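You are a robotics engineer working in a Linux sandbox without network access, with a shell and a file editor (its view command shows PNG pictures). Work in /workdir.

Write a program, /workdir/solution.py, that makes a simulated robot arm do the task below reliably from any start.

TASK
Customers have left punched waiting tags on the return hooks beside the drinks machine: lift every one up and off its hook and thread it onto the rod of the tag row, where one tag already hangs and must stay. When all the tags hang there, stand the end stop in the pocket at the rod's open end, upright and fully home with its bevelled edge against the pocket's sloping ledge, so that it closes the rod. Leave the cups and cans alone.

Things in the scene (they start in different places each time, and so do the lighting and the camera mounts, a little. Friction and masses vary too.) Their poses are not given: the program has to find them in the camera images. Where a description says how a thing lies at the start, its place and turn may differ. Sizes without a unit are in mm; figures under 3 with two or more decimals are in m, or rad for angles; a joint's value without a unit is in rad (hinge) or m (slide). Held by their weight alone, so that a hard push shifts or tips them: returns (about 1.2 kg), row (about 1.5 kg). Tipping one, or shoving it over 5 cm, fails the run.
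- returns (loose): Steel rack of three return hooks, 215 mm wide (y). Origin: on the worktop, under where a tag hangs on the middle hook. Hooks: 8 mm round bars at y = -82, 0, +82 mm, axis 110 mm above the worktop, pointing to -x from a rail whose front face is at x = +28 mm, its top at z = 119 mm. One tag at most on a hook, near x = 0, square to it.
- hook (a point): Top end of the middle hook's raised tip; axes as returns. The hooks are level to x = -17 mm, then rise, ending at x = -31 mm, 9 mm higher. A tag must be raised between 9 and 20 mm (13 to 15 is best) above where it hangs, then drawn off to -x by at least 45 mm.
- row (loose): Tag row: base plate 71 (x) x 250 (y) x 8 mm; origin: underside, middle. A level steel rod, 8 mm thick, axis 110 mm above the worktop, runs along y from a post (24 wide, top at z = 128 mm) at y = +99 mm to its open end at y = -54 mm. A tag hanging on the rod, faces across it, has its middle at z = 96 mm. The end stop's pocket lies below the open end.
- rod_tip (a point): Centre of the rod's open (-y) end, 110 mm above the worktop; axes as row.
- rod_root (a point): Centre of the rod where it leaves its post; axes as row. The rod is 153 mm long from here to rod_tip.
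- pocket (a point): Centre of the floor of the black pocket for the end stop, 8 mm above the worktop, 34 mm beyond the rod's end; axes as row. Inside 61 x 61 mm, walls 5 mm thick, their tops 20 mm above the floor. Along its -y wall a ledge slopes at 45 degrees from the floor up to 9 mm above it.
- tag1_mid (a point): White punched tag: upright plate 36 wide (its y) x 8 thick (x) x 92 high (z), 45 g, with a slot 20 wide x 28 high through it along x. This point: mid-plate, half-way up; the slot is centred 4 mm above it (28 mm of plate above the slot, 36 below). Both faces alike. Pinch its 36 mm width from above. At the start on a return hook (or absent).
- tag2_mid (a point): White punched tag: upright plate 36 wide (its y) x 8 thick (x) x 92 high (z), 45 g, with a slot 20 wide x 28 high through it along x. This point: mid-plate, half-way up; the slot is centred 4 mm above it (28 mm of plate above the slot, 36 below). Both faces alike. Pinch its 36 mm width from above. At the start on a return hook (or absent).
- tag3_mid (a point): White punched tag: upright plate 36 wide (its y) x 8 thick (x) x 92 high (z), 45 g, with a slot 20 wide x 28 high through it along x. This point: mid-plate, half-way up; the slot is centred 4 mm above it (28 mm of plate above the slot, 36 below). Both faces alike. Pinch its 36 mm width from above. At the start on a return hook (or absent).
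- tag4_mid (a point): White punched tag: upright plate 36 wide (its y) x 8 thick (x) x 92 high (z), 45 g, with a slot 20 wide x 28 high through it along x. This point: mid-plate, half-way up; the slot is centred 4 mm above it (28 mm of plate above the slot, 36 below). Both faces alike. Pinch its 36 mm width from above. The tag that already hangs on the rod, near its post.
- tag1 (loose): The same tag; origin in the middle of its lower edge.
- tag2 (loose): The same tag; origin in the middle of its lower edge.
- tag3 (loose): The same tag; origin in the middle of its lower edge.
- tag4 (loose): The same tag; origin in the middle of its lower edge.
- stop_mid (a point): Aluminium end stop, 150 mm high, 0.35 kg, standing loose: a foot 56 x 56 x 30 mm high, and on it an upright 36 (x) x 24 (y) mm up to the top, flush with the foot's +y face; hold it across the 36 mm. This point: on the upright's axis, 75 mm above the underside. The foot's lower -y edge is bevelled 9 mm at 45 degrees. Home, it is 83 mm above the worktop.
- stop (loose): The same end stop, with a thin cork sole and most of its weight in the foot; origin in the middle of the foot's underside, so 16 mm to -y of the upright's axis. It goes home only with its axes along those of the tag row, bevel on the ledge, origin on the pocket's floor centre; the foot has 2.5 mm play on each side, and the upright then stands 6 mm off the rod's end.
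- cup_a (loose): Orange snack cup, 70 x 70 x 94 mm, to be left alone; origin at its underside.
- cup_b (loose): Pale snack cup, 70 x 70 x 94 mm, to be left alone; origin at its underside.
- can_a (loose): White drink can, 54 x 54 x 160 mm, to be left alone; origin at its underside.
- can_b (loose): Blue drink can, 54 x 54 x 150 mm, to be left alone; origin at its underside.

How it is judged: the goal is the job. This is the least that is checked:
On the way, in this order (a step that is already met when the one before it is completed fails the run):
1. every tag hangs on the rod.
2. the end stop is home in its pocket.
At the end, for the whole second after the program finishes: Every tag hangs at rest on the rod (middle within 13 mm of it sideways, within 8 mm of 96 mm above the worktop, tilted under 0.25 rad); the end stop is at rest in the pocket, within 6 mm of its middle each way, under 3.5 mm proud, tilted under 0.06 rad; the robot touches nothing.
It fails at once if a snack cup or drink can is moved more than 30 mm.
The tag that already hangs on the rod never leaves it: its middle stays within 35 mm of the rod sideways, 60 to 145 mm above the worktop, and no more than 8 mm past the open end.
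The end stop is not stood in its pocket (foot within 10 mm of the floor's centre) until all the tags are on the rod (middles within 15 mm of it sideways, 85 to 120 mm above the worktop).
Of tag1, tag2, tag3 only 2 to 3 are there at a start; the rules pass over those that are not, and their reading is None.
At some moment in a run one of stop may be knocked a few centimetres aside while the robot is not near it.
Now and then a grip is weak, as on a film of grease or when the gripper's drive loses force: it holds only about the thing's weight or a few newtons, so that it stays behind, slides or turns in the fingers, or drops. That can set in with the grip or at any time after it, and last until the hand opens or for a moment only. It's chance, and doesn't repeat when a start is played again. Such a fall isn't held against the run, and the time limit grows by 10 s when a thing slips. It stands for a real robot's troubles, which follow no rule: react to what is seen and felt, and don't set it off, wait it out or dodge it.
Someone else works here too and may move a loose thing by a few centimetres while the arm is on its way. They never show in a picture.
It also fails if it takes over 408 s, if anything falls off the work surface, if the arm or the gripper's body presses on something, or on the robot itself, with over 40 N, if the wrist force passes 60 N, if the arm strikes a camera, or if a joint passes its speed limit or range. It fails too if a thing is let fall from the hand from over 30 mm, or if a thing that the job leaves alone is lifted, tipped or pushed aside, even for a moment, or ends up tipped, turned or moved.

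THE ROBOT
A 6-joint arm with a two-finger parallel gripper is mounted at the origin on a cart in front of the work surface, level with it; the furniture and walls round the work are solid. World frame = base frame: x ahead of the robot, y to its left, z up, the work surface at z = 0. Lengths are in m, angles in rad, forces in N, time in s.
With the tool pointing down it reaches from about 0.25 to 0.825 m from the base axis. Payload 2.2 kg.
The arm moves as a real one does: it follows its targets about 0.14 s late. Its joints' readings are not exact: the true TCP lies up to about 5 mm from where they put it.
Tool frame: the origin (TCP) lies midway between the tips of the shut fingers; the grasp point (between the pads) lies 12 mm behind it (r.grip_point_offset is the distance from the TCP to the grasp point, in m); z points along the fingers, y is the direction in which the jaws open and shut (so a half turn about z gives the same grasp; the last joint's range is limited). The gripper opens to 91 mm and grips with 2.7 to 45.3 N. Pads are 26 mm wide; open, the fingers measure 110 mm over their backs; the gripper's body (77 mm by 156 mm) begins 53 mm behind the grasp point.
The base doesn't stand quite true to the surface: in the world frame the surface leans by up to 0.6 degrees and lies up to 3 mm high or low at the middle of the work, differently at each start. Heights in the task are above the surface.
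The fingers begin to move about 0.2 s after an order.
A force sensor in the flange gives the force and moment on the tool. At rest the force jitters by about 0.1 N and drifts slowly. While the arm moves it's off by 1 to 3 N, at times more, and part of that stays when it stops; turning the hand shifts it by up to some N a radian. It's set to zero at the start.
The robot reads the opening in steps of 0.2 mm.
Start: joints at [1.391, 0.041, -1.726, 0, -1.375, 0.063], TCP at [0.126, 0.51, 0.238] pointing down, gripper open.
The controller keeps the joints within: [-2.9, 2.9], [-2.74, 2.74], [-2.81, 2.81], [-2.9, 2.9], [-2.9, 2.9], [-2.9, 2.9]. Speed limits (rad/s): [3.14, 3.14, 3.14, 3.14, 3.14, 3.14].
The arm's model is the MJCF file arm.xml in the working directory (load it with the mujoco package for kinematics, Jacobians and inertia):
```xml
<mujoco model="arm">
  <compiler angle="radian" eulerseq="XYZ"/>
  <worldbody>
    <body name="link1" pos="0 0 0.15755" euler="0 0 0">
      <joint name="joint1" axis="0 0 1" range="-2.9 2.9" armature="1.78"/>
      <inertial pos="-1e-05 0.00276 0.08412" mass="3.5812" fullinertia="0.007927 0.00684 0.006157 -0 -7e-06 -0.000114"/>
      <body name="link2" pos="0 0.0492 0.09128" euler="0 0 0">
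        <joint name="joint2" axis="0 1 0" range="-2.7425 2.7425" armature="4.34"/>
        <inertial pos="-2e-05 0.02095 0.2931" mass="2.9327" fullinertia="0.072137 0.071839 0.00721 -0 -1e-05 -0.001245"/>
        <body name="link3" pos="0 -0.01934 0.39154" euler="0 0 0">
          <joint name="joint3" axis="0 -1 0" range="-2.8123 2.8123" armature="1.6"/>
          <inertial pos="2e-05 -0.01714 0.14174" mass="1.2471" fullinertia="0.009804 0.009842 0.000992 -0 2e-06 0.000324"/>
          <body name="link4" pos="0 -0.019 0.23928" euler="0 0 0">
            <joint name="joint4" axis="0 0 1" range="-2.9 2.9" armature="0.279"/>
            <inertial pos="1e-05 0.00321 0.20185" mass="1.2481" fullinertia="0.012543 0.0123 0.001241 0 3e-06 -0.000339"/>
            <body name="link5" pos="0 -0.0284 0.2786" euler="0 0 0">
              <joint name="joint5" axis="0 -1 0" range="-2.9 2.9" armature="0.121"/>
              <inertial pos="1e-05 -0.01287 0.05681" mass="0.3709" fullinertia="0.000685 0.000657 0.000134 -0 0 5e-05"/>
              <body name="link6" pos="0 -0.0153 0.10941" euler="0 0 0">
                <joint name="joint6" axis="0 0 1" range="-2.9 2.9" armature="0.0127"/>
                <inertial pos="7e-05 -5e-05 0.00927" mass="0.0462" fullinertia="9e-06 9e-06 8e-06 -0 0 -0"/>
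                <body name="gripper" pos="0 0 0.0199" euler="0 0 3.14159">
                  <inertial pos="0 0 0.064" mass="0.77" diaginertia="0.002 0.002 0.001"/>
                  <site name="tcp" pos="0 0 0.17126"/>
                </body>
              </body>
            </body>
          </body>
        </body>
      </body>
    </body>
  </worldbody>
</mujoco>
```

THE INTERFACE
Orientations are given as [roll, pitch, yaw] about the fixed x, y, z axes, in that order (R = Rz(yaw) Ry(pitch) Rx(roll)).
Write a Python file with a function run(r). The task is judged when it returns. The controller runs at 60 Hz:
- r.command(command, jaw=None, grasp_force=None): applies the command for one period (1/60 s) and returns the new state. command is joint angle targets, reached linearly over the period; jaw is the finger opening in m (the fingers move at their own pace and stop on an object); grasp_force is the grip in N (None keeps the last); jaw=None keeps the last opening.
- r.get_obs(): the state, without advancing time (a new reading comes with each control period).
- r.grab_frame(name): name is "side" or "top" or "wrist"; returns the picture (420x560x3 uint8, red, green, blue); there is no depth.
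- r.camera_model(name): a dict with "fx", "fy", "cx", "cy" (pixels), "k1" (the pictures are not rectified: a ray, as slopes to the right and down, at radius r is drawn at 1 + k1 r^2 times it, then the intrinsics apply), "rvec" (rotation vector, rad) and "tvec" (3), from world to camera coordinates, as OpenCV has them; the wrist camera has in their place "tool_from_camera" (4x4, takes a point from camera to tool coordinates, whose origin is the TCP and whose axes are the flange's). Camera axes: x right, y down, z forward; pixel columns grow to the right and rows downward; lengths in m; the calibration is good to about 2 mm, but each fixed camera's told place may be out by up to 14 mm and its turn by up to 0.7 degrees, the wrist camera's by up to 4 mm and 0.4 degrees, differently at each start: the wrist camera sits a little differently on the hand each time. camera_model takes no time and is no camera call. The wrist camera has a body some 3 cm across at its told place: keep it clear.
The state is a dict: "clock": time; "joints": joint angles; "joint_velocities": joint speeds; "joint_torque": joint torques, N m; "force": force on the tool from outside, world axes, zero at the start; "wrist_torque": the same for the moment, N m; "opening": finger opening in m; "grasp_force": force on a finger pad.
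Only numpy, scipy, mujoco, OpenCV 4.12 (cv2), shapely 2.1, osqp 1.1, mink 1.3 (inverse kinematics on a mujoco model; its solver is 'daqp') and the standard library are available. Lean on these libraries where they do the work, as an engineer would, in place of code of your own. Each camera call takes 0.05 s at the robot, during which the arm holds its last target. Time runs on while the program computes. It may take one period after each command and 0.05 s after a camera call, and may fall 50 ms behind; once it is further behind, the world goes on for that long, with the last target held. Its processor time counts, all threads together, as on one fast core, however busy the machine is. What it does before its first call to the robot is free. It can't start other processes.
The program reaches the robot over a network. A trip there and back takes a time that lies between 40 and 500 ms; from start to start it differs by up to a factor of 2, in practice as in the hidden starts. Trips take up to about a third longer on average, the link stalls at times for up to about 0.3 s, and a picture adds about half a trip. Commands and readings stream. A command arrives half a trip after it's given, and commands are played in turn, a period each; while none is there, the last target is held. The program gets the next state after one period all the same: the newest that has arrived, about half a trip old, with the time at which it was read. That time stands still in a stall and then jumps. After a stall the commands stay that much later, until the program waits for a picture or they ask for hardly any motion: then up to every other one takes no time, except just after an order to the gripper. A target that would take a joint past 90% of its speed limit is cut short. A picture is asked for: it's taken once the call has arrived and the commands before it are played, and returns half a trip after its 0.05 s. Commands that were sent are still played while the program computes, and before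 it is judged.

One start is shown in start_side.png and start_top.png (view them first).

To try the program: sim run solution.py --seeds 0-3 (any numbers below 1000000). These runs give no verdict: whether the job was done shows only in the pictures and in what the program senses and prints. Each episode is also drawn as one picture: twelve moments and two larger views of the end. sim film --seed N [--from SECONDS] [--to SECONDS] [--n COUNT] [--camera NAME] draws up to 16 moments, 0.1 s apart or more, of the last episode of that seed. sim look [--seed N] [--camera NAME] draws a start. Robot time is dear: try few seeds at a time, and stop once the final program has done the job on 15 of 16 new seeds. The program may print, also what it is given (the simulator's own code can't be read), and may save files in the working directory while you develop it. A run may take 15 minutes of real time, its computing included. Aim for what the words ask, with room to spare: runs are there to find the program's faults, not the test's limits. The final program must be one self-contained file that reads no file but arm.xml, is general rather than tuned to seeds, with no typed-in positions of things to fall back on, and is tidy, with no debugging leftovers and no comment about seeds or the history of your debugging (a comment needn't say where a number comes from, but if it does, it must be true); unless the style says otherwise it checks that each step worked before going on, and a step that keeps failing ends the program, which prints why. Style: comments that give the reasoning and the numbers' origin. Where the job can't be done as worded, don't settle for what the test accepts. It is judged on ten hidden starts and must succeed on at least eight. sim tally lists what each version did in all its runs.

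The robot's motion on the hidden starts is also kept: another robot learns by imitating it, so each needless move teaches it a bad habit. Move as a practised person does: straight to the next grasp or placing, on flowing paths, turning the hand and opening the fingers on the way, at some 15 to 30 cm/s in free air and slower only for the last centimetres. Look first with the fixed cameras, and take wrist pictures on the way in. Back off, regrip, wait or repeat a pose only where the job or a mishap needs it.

View /workdir/start_side.png

View /workdir/start_top.png

```bash
cd /workdir; ls -la; cat arm.xml; sim --help; nproc; python -V
```

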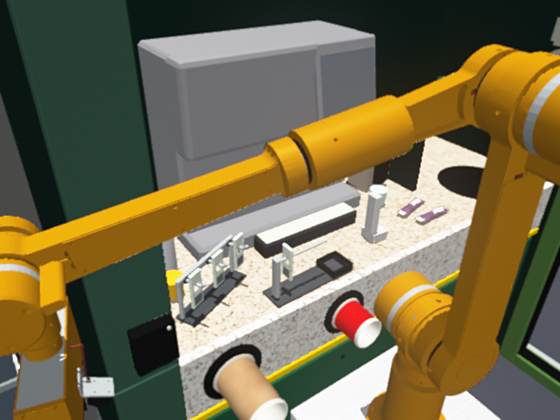

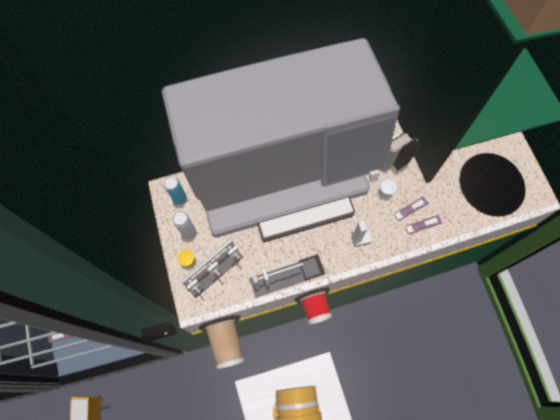

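```text
total 688
drwxr-xr-x  3 agent agent   4096 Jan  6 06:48 .
drwxr-xr-x 23 root  root    4096 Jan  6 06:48 ..
-rw-r--r--  1 agent agent   2060 Jan  1  1970 arm.xml
drwxr-xr-x  2 agent agent   4096 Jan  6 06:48 pics
-rw-r--r--  1 agent agent 328782 Jan  1  1970 start_side.png
-rw-r--r--  1 agent agent 354801 Jan  1  1970 start_top.png
<mujoco model="arm">
  <compiler angle="radian" eulerseq="XYZ"/>
  <worldbody>
    <body name="link1" pos="0 0 0.15755" euler="0 0 0">
      <joint name="joint1" axis="0 0 1" range="-2.9 2.9" armature="1.78"/>
      <inertial pos="-1e-05 0.00276 0.08412" mass="3.5812" fullinertia="0.007927 0.00684 0.006157 -0 -7e-06 -0.000114"/>
      <body name="link2" pos="0 0.0492 0.09128" euler="0 0 0">
        <joint name="joint2" axis="0 1 0" range="-2.7425 2.7425" armature="4.34"/>
        <inertial pos="-2e-05 0.02095 0.2931" mass="2.9327" fullinertia="0.072137 0.071839 0.00721 -0 -1e-05 -0.001245"/>
        <body name="link3" pos="0 -0.01934 0.39154" euler="0 0 0">
          <joint name="joint3" axis="0 -1 0" range="-2.8123 2.8123" armature="1.6"/>
          <inertial pos="2e-05 -0.01714 0.14174" mass="1.2471" fullinertia="0.009804 0.009842 0.000992 -0 2e-06 0.000324"/>
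          <body name="link4" pos="0 -0.019 0.23928" euler="0 0 0">
            <joint name="joint4" axis="0 0 1" range="-2.9 2.9" armature="0.279"/>
            <inertial pos="1e-05 0.00321 0.20185" mass="1.2481" fullinertia="0.012543 0.0123 0.001241 0 3e-06 -0.000339"/>
            <body name="link5" pos="0 -0.0284 0.2786" euler="0 0 0">
              <joint name="joint5" axis="0 -1 0" range="-2.9 2.9" armature="0.121"/>
              <inertial pos="1e-05 -0.01287 0.05681" mass="0.3709" fullinertia="0.000685 0.000657 0.000134 -0 0 5e-05"/>
              <body name="link6" pos="0 -0.0153 0.10941" euler="0 0 0">
                <joint name="joint6" axis="0 0 1" range="-2.9 2.9" armature="0.0127"/>
                <inertial pos="7e-05 -5e-05 0.00927" mass="0.0462" fullinertia="9e-06 9e-06 8e-06 -0 0 -0"/>
                <body name="gripper" pos="0 0 0.0199" euler="0 0 3.14159">
                  <inertial pos="0 0 0.064" mass="0.77" diaginertia="0.002 0.002 0.001"/>
                  <site name="tcp" pos="0 0 0.17126"/>
                </body>
              </body>
            </body>
          </body>
        </body>
      </body>
    </body>
  </worldbody>
</mujoco>usage: sim [-h] {run,look,film,tally} ...

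positional arguments:
  {run,look,film,tally}

options:
  -h, --help            show this help message and exit
4
Python 3.13.15
```

```bash
cd /workdir; for c in run look film tally; do sim $c --help; done; ls pics; sim look --seed 1; sim look --seed 1 --camera wrist; pip list 2>/dev/null
```

```text
usage: sim run [-h] [--seeds SEEDS] [--film] program

positional arguments:
  program

options:
  -h, --help     show this help message and exit
  --seeds SEEDS
  --film
usage: sim look [-h] [--seed SEED] [--camera CAMERA]

options:
  -h, --help       show this help message and exit
  --seed SEED
  --camera CAMERA
usage: sim film [-h] [--seed SEED] [--from START] [--to STOP] [--n N]
                [--camera CAMERA]

options:
  -h, --help       show this help message and exit
  --seed SEED
  --from START
  --to STOP
  --n N
  --camera CAMERA
usage: sim tally [-h] [program]

positional arguments:
  program

options:
  -h, --help  show this help message and exit
picture: /workdir/pics/look_1.png
picture: /workdir/pics/look_2.png
```

View /workdir/pics/look_1.png

View /workdir/pics/look_2.png

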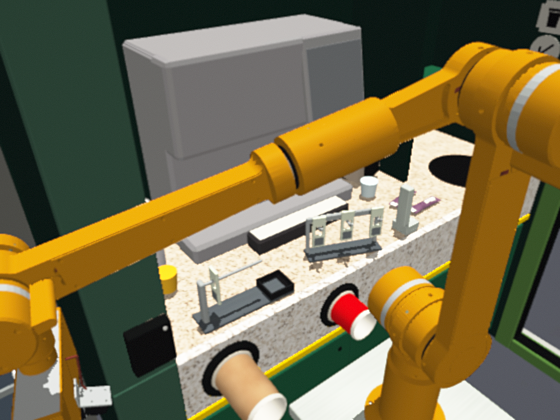

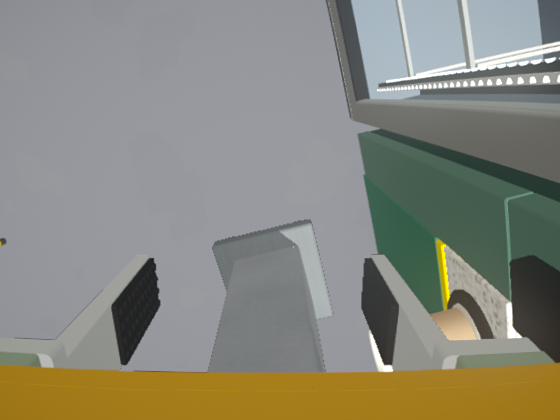

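```bash
cd /workdir; mkdir -p data dev; cat > dev/probe0.py <<'E'
import numpy as np, pickle, os, time
def run(r):
    d={'obs':r.get_obs(),'off':r.grip_point_offset}
    for n in ('side','top','wrist'):
        d[n]=r.grab_frame(n); d[n+'_m']=r.camera_model(n)
        print(n,d[n+'_m'], r.get_obs()['clock'])
    print(d['obs'],d['off'], [a for a in dir(r) if not a.startswith('_')])
    pickle.dump(d,open('/workdir/data/p0_%d.pkl'%(time.time()*1000),'wb'))
E
sim run dev/probe0.py --seeds 0-7; ls data pics
```

```text
seed 0: ran (2.7 s)
  peaks (forces smoothed over 0.04 s; joint_speed as a share of its limit): {'wrist_N': 0.02, 'joint_speed': 0.0}
  printed:
    side {'fx': 469.6880511877512, 'fy': 469.6880511877512, 'cx': 284.2347072474345, 'cy': 209.39175275471644, 'k1': 0.02355188279631621, 'rvec': array([ 1.07863101, -2.14203793,  1.19060496]), 'tvec': array([0.22293986, 0.37670295, 0.86877467])} 0.3167
    top {'fx': 458.9365648137389, 'fy': 458.9365648137389, 'cx': 284.7062481159881, 'cy': 207.66125175483938, 'k1': -0.13751355939522195, 'rvec': array([ 1.72875786, -2.33137346,  0.41013899]), 'tvec': array([0.04583311, 0.6416622 , 1.37919763])} 0.8167
    wrist {'fx': 373.47775658879857, 'fy': 373.47775658879857, 'cx': 278.4466588167323, 'cy': 208.86900556436754, 'k1': -0.08355411507292755, 'tool_from_camera': array([[ 7.95045450e-06, -9.59386786e-01, -2.82093947e-01,
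             7.72140719e-02],
           [ 9.99999927e-01, -9.99467756e-05,  3.68097475e-04,
             5.03484472e-03],
           [-3.81342234e-04, -2.82093930e-01,  9.59386715e-01,
            -1.51593158e-01],
           [ 0.00000000e+00,  0.00000000e+00,  0.00000000e+00,
             1.00000000e+00]])} 1.2333
    {'clock': 0.0, 'joints': array([ 1.39059496e+00,  4.16266964e-02, -1.72704351e+00,  1.34522939e-04,
           -1.37458701e+00,  6.25853588e-02]), 'joint_velocities': array([ 0.00049942, -0.00060284, -0.00109722, -0.00069164, -0.00224399,
           -0.00011191]), 'joint_torque': array([ 4.64935734e-03, -1.98864352e+01,  1.71972963e+01, -4.73894789e-01,
           -3.95266493e-02,  7.08798833e-03]), 'force': array([0., 0., 0.]), 'wrist_torque': array([-5.11991559e-05, -7.20388480e-04,  4.35770483e-04]), 'grasp_force': 0.0, 'opening': 0.0912} 0.0115 ['IKError', 'camera_model', 'command', 'get_obs', 'grab_frame', 'grip_point_offset']
seed 1: ran (2.48 s)
  peaks (forces smoothed over 0.04 s; joint_speed as a share of its limit): {'wrist_N': 0.02, 'joint_speed': 0.0}
  printed:
    side {'fx': 469.6880511877512, 'fy': 469.6880511877512, 'cx': 284.2347072474345, 'cy': 209.39175275471644, 'k1': 0.02355188279631621, 'rvec': array([ 1.08711102, -2.17745121,  1.19399502]), 'tvec': array([0.21868968, 0.387794  , 0.88388265])} 0.2917
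    top {'fx': 458.9365648137389, 'fy': 458.9365648137389, 'cx': 284.7062481159881, 'cy': 207.66125175483938, 'k1': -0.13751355939522195, 'rvec': array([ 1.67402463, -2.39551009,  0.38380732]), 'tvec': array([0.06607689, 0.60166133, 1.3849122 ])} 0.6333
    wrist {'fx': 373.47775658879857, 'fy': 373.47775658879857, 'cx': 278.4466588167323, 'cy': 208.86900556436754, 'k1': -0.08355411507292755, 'tool_from_camera': array([[ 7.95045450e-06, -9.59386786e-01, -2.82093947e-01,
             7.72140223e-02],
           [ 9.99999927e-01, -9.99467756e-05,  3.68097475e-04,
             5.03629050e-03],
           [-3.81342234e-04, -2.82093930e-01,  9.59386715e-01,
            -1.51595912e-01],
           [ 0.00000000e+00,  0.00000000e+00,  0.00000000e+00,
             1.00000000e+00]])} 1.0
    {'clock': 0.0, 'joints': array([ 1.39061126e+00,  4.16280481e-02, -1.72705589e+00,  1.31438430e-04,
           -1.37458981e+00,  6.26037999e-02]), 'joint_velocities': array([-1.79517936e-04,  3.19583656e-04, -7.01439601e-04, -7.81169386e-05,
            3.21002854e-04,  1.20097329e-03]), 'joint_torque': array([-1.04146335e-01, -1.97293789e+01,  1.27591421e+01, -4.83680165e-01,
           -6.91124270e-03,  1.64441447e-02]), 'force': array([0., 0., 0.]), 'wrist_torque': array([0.00834971, 0.00556615, 0.00314626]), 'grasp_force': 0.0, 'opening': 0.0912} 0.0115 ['IKError', 'camera_model', 'command', 'get_obs', 'grab_frame', 'grip_point_offset']
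seed 2: ran (2.5 s)
  peaks (forces smoothed over 0.04 s; joint_speed as a share of its limit): {'wrist_N': 0.01, 'joint_speed': 0.0}
  printed:
    side {'fx': 469.6880511877512, 'fy': 469.6880511877512, 'cx': 284.2347072474345, 'cy': 209.39175275471644, 'k1': 0.02355188279631621, 'rvec': array([ 1.08055975, -2.1269633 ,  1.17070692]), 'tvec': array([0.26062403, 0.39814452, 0.85683801])} 0.3
    top {'fx': 458.9365648137389, 'fy': 458.9365648137389, 'cx': 284.7062481159881, 'cy': 207.66125175483938, 'k1': -0.13751355939522195, 'rvec': array([ 1.69362122, -2.34729028,  0.3930955 ]), 'tvec': array([0.05130685, 0.6328587 , 1.4063922 ])} 0.6917
    wrist {'fx': 373.47775658879857, 'fy': 373.47775658879857, 'cx': 278.4466588167323, 'cy': 208.86900556436754, 'k1': -0.08355411507292755, 'tool_from_camera': array([[ 7.95045450e-06, -9.59386786e-01, -2.82093947e-01,
             7.72117623e-02],
           [ 9.99999927e-01, -9.99467756e-05,  3.68097475e-04,
             5.03449775e-03],
           [-3.81342234e-04, -2.82093930e-01,  9.59386715e-01,
            -1.51597496e-01],
           [ 0.00000000e+00,  0.00000000e+00,  0.00000000e+00,
             1.00000000e+00]])} 1.0833
    {'clock': 0.0, 'joints': array([ 1.39060908e+00,  4.16347975e-02, -1.72704825e+00,  1.32995441e-04,
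           -1.37459158e+00,  6.26089554e-02]), 'joint_velocities': array([-0.00057412, -0.00063948,  0.00077423,  0.00067198,  0.00056341,
           -0.00111658]), 'joint_torque': array([ 3.16961724e-02, -1.99709676e+01,  1.27094951e+01, -4.71212999e-01,
           -4.40254863e-02, -1.28282694e-02]), 'force': array([0., 0., 0.]), 'wrist_torque': array([-0.00012818,  0.00121303,  0.00091474]), 'grasp_force': 0.0, 'opening': 0.0912} 0.0115 ['IKError', 'camera_model', 'command', 'get_obs', 'grab_frame', 'grip_point_offset']
seed 3: ran (2.3 s)
  peaks (forces smoothed over 0.04 s; joint_speed as a share of its limit): {'wrist_N': 0.02, 'joint_speed': 0.0}
  printed:
    side {'fx': 469.6880511877512, 'fy': 469.6880511877512, 'cx': 284.2347072474345, 'cy': 209.39175275471644, 'k1': 0.02355188279631621, 'rvec': array([ 1.15327842, -2.1029131 ,  1.21100312]), 'tvec': array([0.2165751 , 0.39349429, 0.87240131])} 0.2417
    top {'fx': 458.9365648137389, 'fy': 458.9365648137389, 'cx': 284.7062481159881, 'cy': 207.66125175483938, 'k1': -0.13751355939522195, 'rvec': array([ 1.7308683 , -2.33443627,  0.40813086]), 'tvec': array([0.0238286 , 0.62822788, 1.39494151])} 0.5333
    wrist {'fx': 373.47775658879857, 'fy': 373.47775658879857, 'cx': 278.4466588167323, 'cy': 208.86900556436754, 'k1': -0.08355411507292755, 'tool_from_camera': array([[ 7.95045450e-06, -9.59386786e-01, -2.82093947e-01,
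             7.72128822e-02],
           [ 9.99999927e-01, -9.99467756e-05,  3.68097475e-04,
             5.03450633e-03],
           [-3.81342234e-04, -2.82093930e-01,  9.59386715e-01,
            -1.51595109e-01],
           [ 0.00000000e+00,  0.00000000e+00,  0.00000000e+00,
             1.00000000e+00]])} 0.9167
    {'clock': 0.0, 'joints': array([ 1.39059282e+00,  4.16315655e-02, -1.72705609e+00,  1.28034264e-04,
           -1.37457649e+00,  6.25997455e-02]), 'joint_velocities': array([-0.00048474,  0.00071059,  0.00035702,  0.00072998, -0.00158087,
           -0.00039265]), 'joint_torque': array([ 1.35041270e-01, -1.99321931e+01,  1.71973977e+01, -4.36609287e-01,
           -3.11879945e-02, -2.46670637e-03]), 'force': array([0., 0., 0.]), 'wrist_torque': array([-0.00657326,  0.00102955,  0.00501097]), 'grasp_force': 0.0, 'opening': 0.0912} 0.0115 ['IKError', 'camera_model', 'command', 'get_obs', 'grab_frame', 'grip_point_offset']
seed 4: ran (2.75 s)
  peaks (forces smoothed over 0.04 s; joint_speed as a share of its limit): {'wrist_N': 0.02, 'joint_speed': 0.0}
  printed:
    side {'fx': 469.6880511877512, 'fy': 469.6880511877512, 'cx': 284.2347072474345, 'cy': 209.39175275471644, 'k1': 0.02355188279631621, 'rvec': array([ 1.13713135, -2.13012513,  1.21453959]), 'tvec': array([0.21354794, 0.4108648 , 0.87983775])} 0.35
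    top {'fx': 458.9365648137389, 'fy': 458.9365648137389, 'cx': 284.7062481159881, 'cy': 207.66125175483938, 'k1': -0.13751355939522195, 'rvec': array([ 1.67527715, -2.37514018,  0.41426588]), 'tvec': array([0.05755225, 0.63485349, 1.36474398])} 0.9
    wrist {'fx': 373.47775658879857, 'fy': 373.47775658879857, 'cx': 278.4466588167323, 'cy': 208.86900556436754, 'k1': -0.08355411507292755, 'tool_from_camera': array([[ 7.95045450e-06, -9.59386786e-01, -2.82093947e-01,
             7.72150147e-02],
           [ 9.99999927e-01, -9.99467756e-05,  3.68097475e-04,
             5.03762968e-03],
           [-3.81342234e-04, -2.82093930e-01,  9.59386715e-01,
            -1.51596211e-01],
           [ 0.00000000e+00,  0.00000000e+00,  0.00000000e+00,
             1.00000000e+00]])} 1.275
    {'clock': 0.0, 'joints': array([ 1.39060991e+00,  4.16278453e-02, -1.72705363e+00,  1.41026992e-04,
           -1.37458877e+00,  6.25993457e-02]), 'joint_velocities': array([-3.39668464e-04,  3.19389382e-04, -4.19108206e-04, -5.36401366e-04,
           -4.01709640e-04,  3.12071715e-05]), 'joint_torque': array([-7.31392959e-02, -1.97410712e+01,  1.27491194e+01, -4.75373472e-01,
           -3.95737504e-02, -9.79112550e-03]), 'force': array([0., 0., 0.]), 'wrist_torque': array([ 0.00116605, -0.00218089,  0.01020551]), 'grasp_force': 0.0, 'opening': 0.0912} 0.0115 ['IKError', 'camera_model', 'command', 'get_obs', 'grab_frame', 'grip_point_offset']
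seed 5: ran (2.41 s)
  peaks (forces smoothed over 0.04 s; joint_speed as a share of its limit): {'wrist_N': 0.02, 'joint_speed': 0.0}
  printed:
    side {'fx': 469.6880511877512, 'fy': 469.6880511877512, 'cx': 284.2347072474345, 'cy': 209.39175275471644, 'k1': 0.02355188279631621, 'rvec': array([ 1.08702694, -2.14797236,  1.15808983]), 'tvec': array([0.24464576, 0.38271182, 0.85800765])} 0.4333
    top {'fx': 458.9365648137389, 'fy': 458.9365648137389, 'cx': 284.7062481159881, 'cy': 207.66125175483938, 'k1': -0.13751355939522195, 'rvec': array([ 1.6978424 , -2.34252647,  0.41035474]), 'tvec': array([0.03960012, 0.63186431, 1.3939801 ])} 0.7083
    wrist {'fx': 373.47775658879857, 'fy': 373.47775658879857, 'cx': 278.4466588167323, 'cy': 208.86900556436754, 'k1': -0.08355411507292755, 'tool_from_camera': array([[ 7.95045450e-06, -9.59386786e-01, -2.82093947e-01,
             7.72116001e-02],
           [ 9.99999927e-01, -9.99467756e-05,  3.68097475e-04,
             5.03340674e-03],
           [-3.81342234e-04, -2.82093930e-01,  9.59386715e-01,
            -1.51595853e-01],
           [ 0.00000000e+00,  0.00000000e+00,  0.00000000e+00,
             1.00000000e+00]])} 1.0333
    {'clock': 0.0, 'joints': array([ 1.39060543e+00,  4.16332980e-02, -1.72705149e+00,  1.22765986e-04,
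           -1.37458042e+00,  6.25907343e-02]), 'joint_velocities': array([ 3.50439344e-04,  1.62464375e-03, -7.73120355e-04, -1.22468790e-03,
            1.10880476e-03,  6.93462739e-05]), 'joint_torque': array([ 1.75223166e-03, -1.40303927e+01,  1.26818434e+01, -4.59638120e-01,
           -6.38010111e-02,  8.27120236e-03]), 'force': array([0., 0., 0.]), 'wrist_torque': array([-0.00982169, -0.0034544 , -0.00083793]), 'grasp_force': 0.0, 'opening': 0.0912} 0.0115 ['IKError', 'camera_model', 'command', 'get_obs', 'grab_frame', 'grip_point_offset']
seed 6: ran (2.42 s)
  peaks (forces smoothed over 0.04 s; joint_speed as a share of its limit): {'wrist_N': 0.01, 'joint_speed': 0.0}
  printed:
    side {'fx': 469.6880511877512, 'fy': 469.6880511877512, 'cx': 284.2347072474345, 'cy': 209.39175275471644, 'k1': 0.02355188279631621, 'rvec': array([ 1.12963191, -2.13211546,  1.17823791]), 'tvec': array([0.23217031, 0.40067319, 0.88792438])} 0.2333
    top {'fx': 458.9365648137389, 'fy': 458.9365648137389, 'cx': 284.7062481159881, 'cy': 207.66125175483938, 'k1': -0.13751355939522195, 'rvec': array([ 1.79447655, -2.30058585,  0.4035125 ]), 'tvec': array([-0.01036104,  0.62490246,  1.41240725])} 0.6417
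    wrist {'fx': 373.47775658879857, 'fy': 373.47775658879857, 'cx': 278.4466588167323, 'cy': 208.86900556436754, 'k1': -0.08355411507292755, 'tool_from_camera': array([[ 7.95045450e-06, -9.59386786e-01, -2.82093947e-01,
             7.72137283e-02],
           [ 9.99999927e-01, -9.99467756e-05,  3.68097475e-04,
             5.03589744e-03],
           [-3.81342234e-04, -2.82093930e-01,  9.59386715e-01,
            -1.51595829e-01],
           [ 0.00000000e+00,  0.00000000e+00,  0.00000000e+00,
             1.00000000e+00]])} 0.95
    {'clock': 0.0, 'joints': array([ 1.39060189e+00,  4.16214750e-02, -1.72705447e+00,  1.33232512e-04,
           -1.37459807e+00,  6.26077851e-02]), 'joint_velocities': array([-0.00072855,  0.00101502, -0.00020441, -0.00025021, -0.00065794,
            0.0003209 ]), 'joint_torque': array([-9.74057347e-02, -1.98199176e+01,  1.27377606e+01, -4.61459952e-01,
           -1.21813854e-02,  7.86588973e-03]), 'force': array([0., 0., 0.]), 'wrist_torque': array([ 0.00121481, -0.00657283,  0.00453221]), 'grasp_force': 0.0, 'opening': 0.0912} 0.0115 ['IKError', 'camera_model', 'command', 'get_obs', 'grab_frame', 'grip_point_offset']
seed 7: ran (2.53 s)
  peaks (forces smoothed over 0.04 s; joint_speed as a share of its limit): {'wrist_N': 0.02, 'joint_speed': 0.0}
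  printed:
    side {'fx': 469.6880511877512, 'fy': 469.6880511877512, 'cx': 284.2347072474345, 'cy': 209.39175275471644, 'k1': 0.02355188279631621, 'rvec': array([ 1.13889138, -2.09877898,  1.20386879]), 'tvec': array([0.20998652, 0.39625223, 0.85080605])} 0.3167
    top {'fx': 458.9365648137389, 'fy': 458.9365648137389, 'cx': 284.7062481159881, 'cy': 207.66125175483938, 'k1': -0.13751355939522195, 'rvec': array([ 1.61168244, -2.40672242,  0.41749796]), 'tvec': array([0.07060656, 0.62776582, 1.36603726])} 0.7083
    wrist {'fx': 373.47775658879857, 'fy': 373.47775658879857, 'cx': 278.4466588167323, 'cy': 208.86900556436754, 'k1': -0.08355411507292755, 'tool_from_camera': array([[ 7.95045450e-06, -9.59386786e-01, -2.82093947e-01,
             7.72145621e-02],
           [ 9.99999927e-01, -9.99467756e-05,  3.68097475e-04,
             5.03882550e-03],
           [-3.81342234e-04, -2.82093930e-01,  9.59386715e-01,
            -1.51599339e-01],
           [ 0.00000000e+00,  0.00000000e+00,  0.00000000e+00,
             1.00000000e+00]])} 1.1167
    {'clock': 0.0, 'joints': array([ 1.39059171e+00,  4.16417076e-02, -1.72705295e+00,  1.17545830e-04,
           -1.37458169e+00,  6.25930388e-02]), 'joint_velocities': array([-5.73162249e-04, -6.04093354e-06,  1.85936644e-04,  2.32182429e-04,
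            5.02260969e-04, -8.12654961e-04]), 'joint_torque': array([  0.06869872, -13.98783588,  17.1602847 ,  -0.42589566,
            -0.05742819,  -0.02472278]), 'force': array([0., 0., 0.]), 'wrist_torque': array([ 0.00774559, -0.00269979, -0.00715153]), 'grasp_force': 0.0, 'opening': 0.0912} 0.0115 ['IKError', 'camera_model', 'command', 'get_obs', 'grab_frame', 'grip_point_offset']
8 run
data:
p0_1799218175076.pkl
p0_1799218175381.pkl
p0_1799218175653.pkl
p0_1799218175724.pkl
p0_1799218181108.pkl
p0_1799218181284.pkl
p0_1799218181416.pkl
p0_1799218181471.pkl

pics:
look_1.png
look_2.png
```

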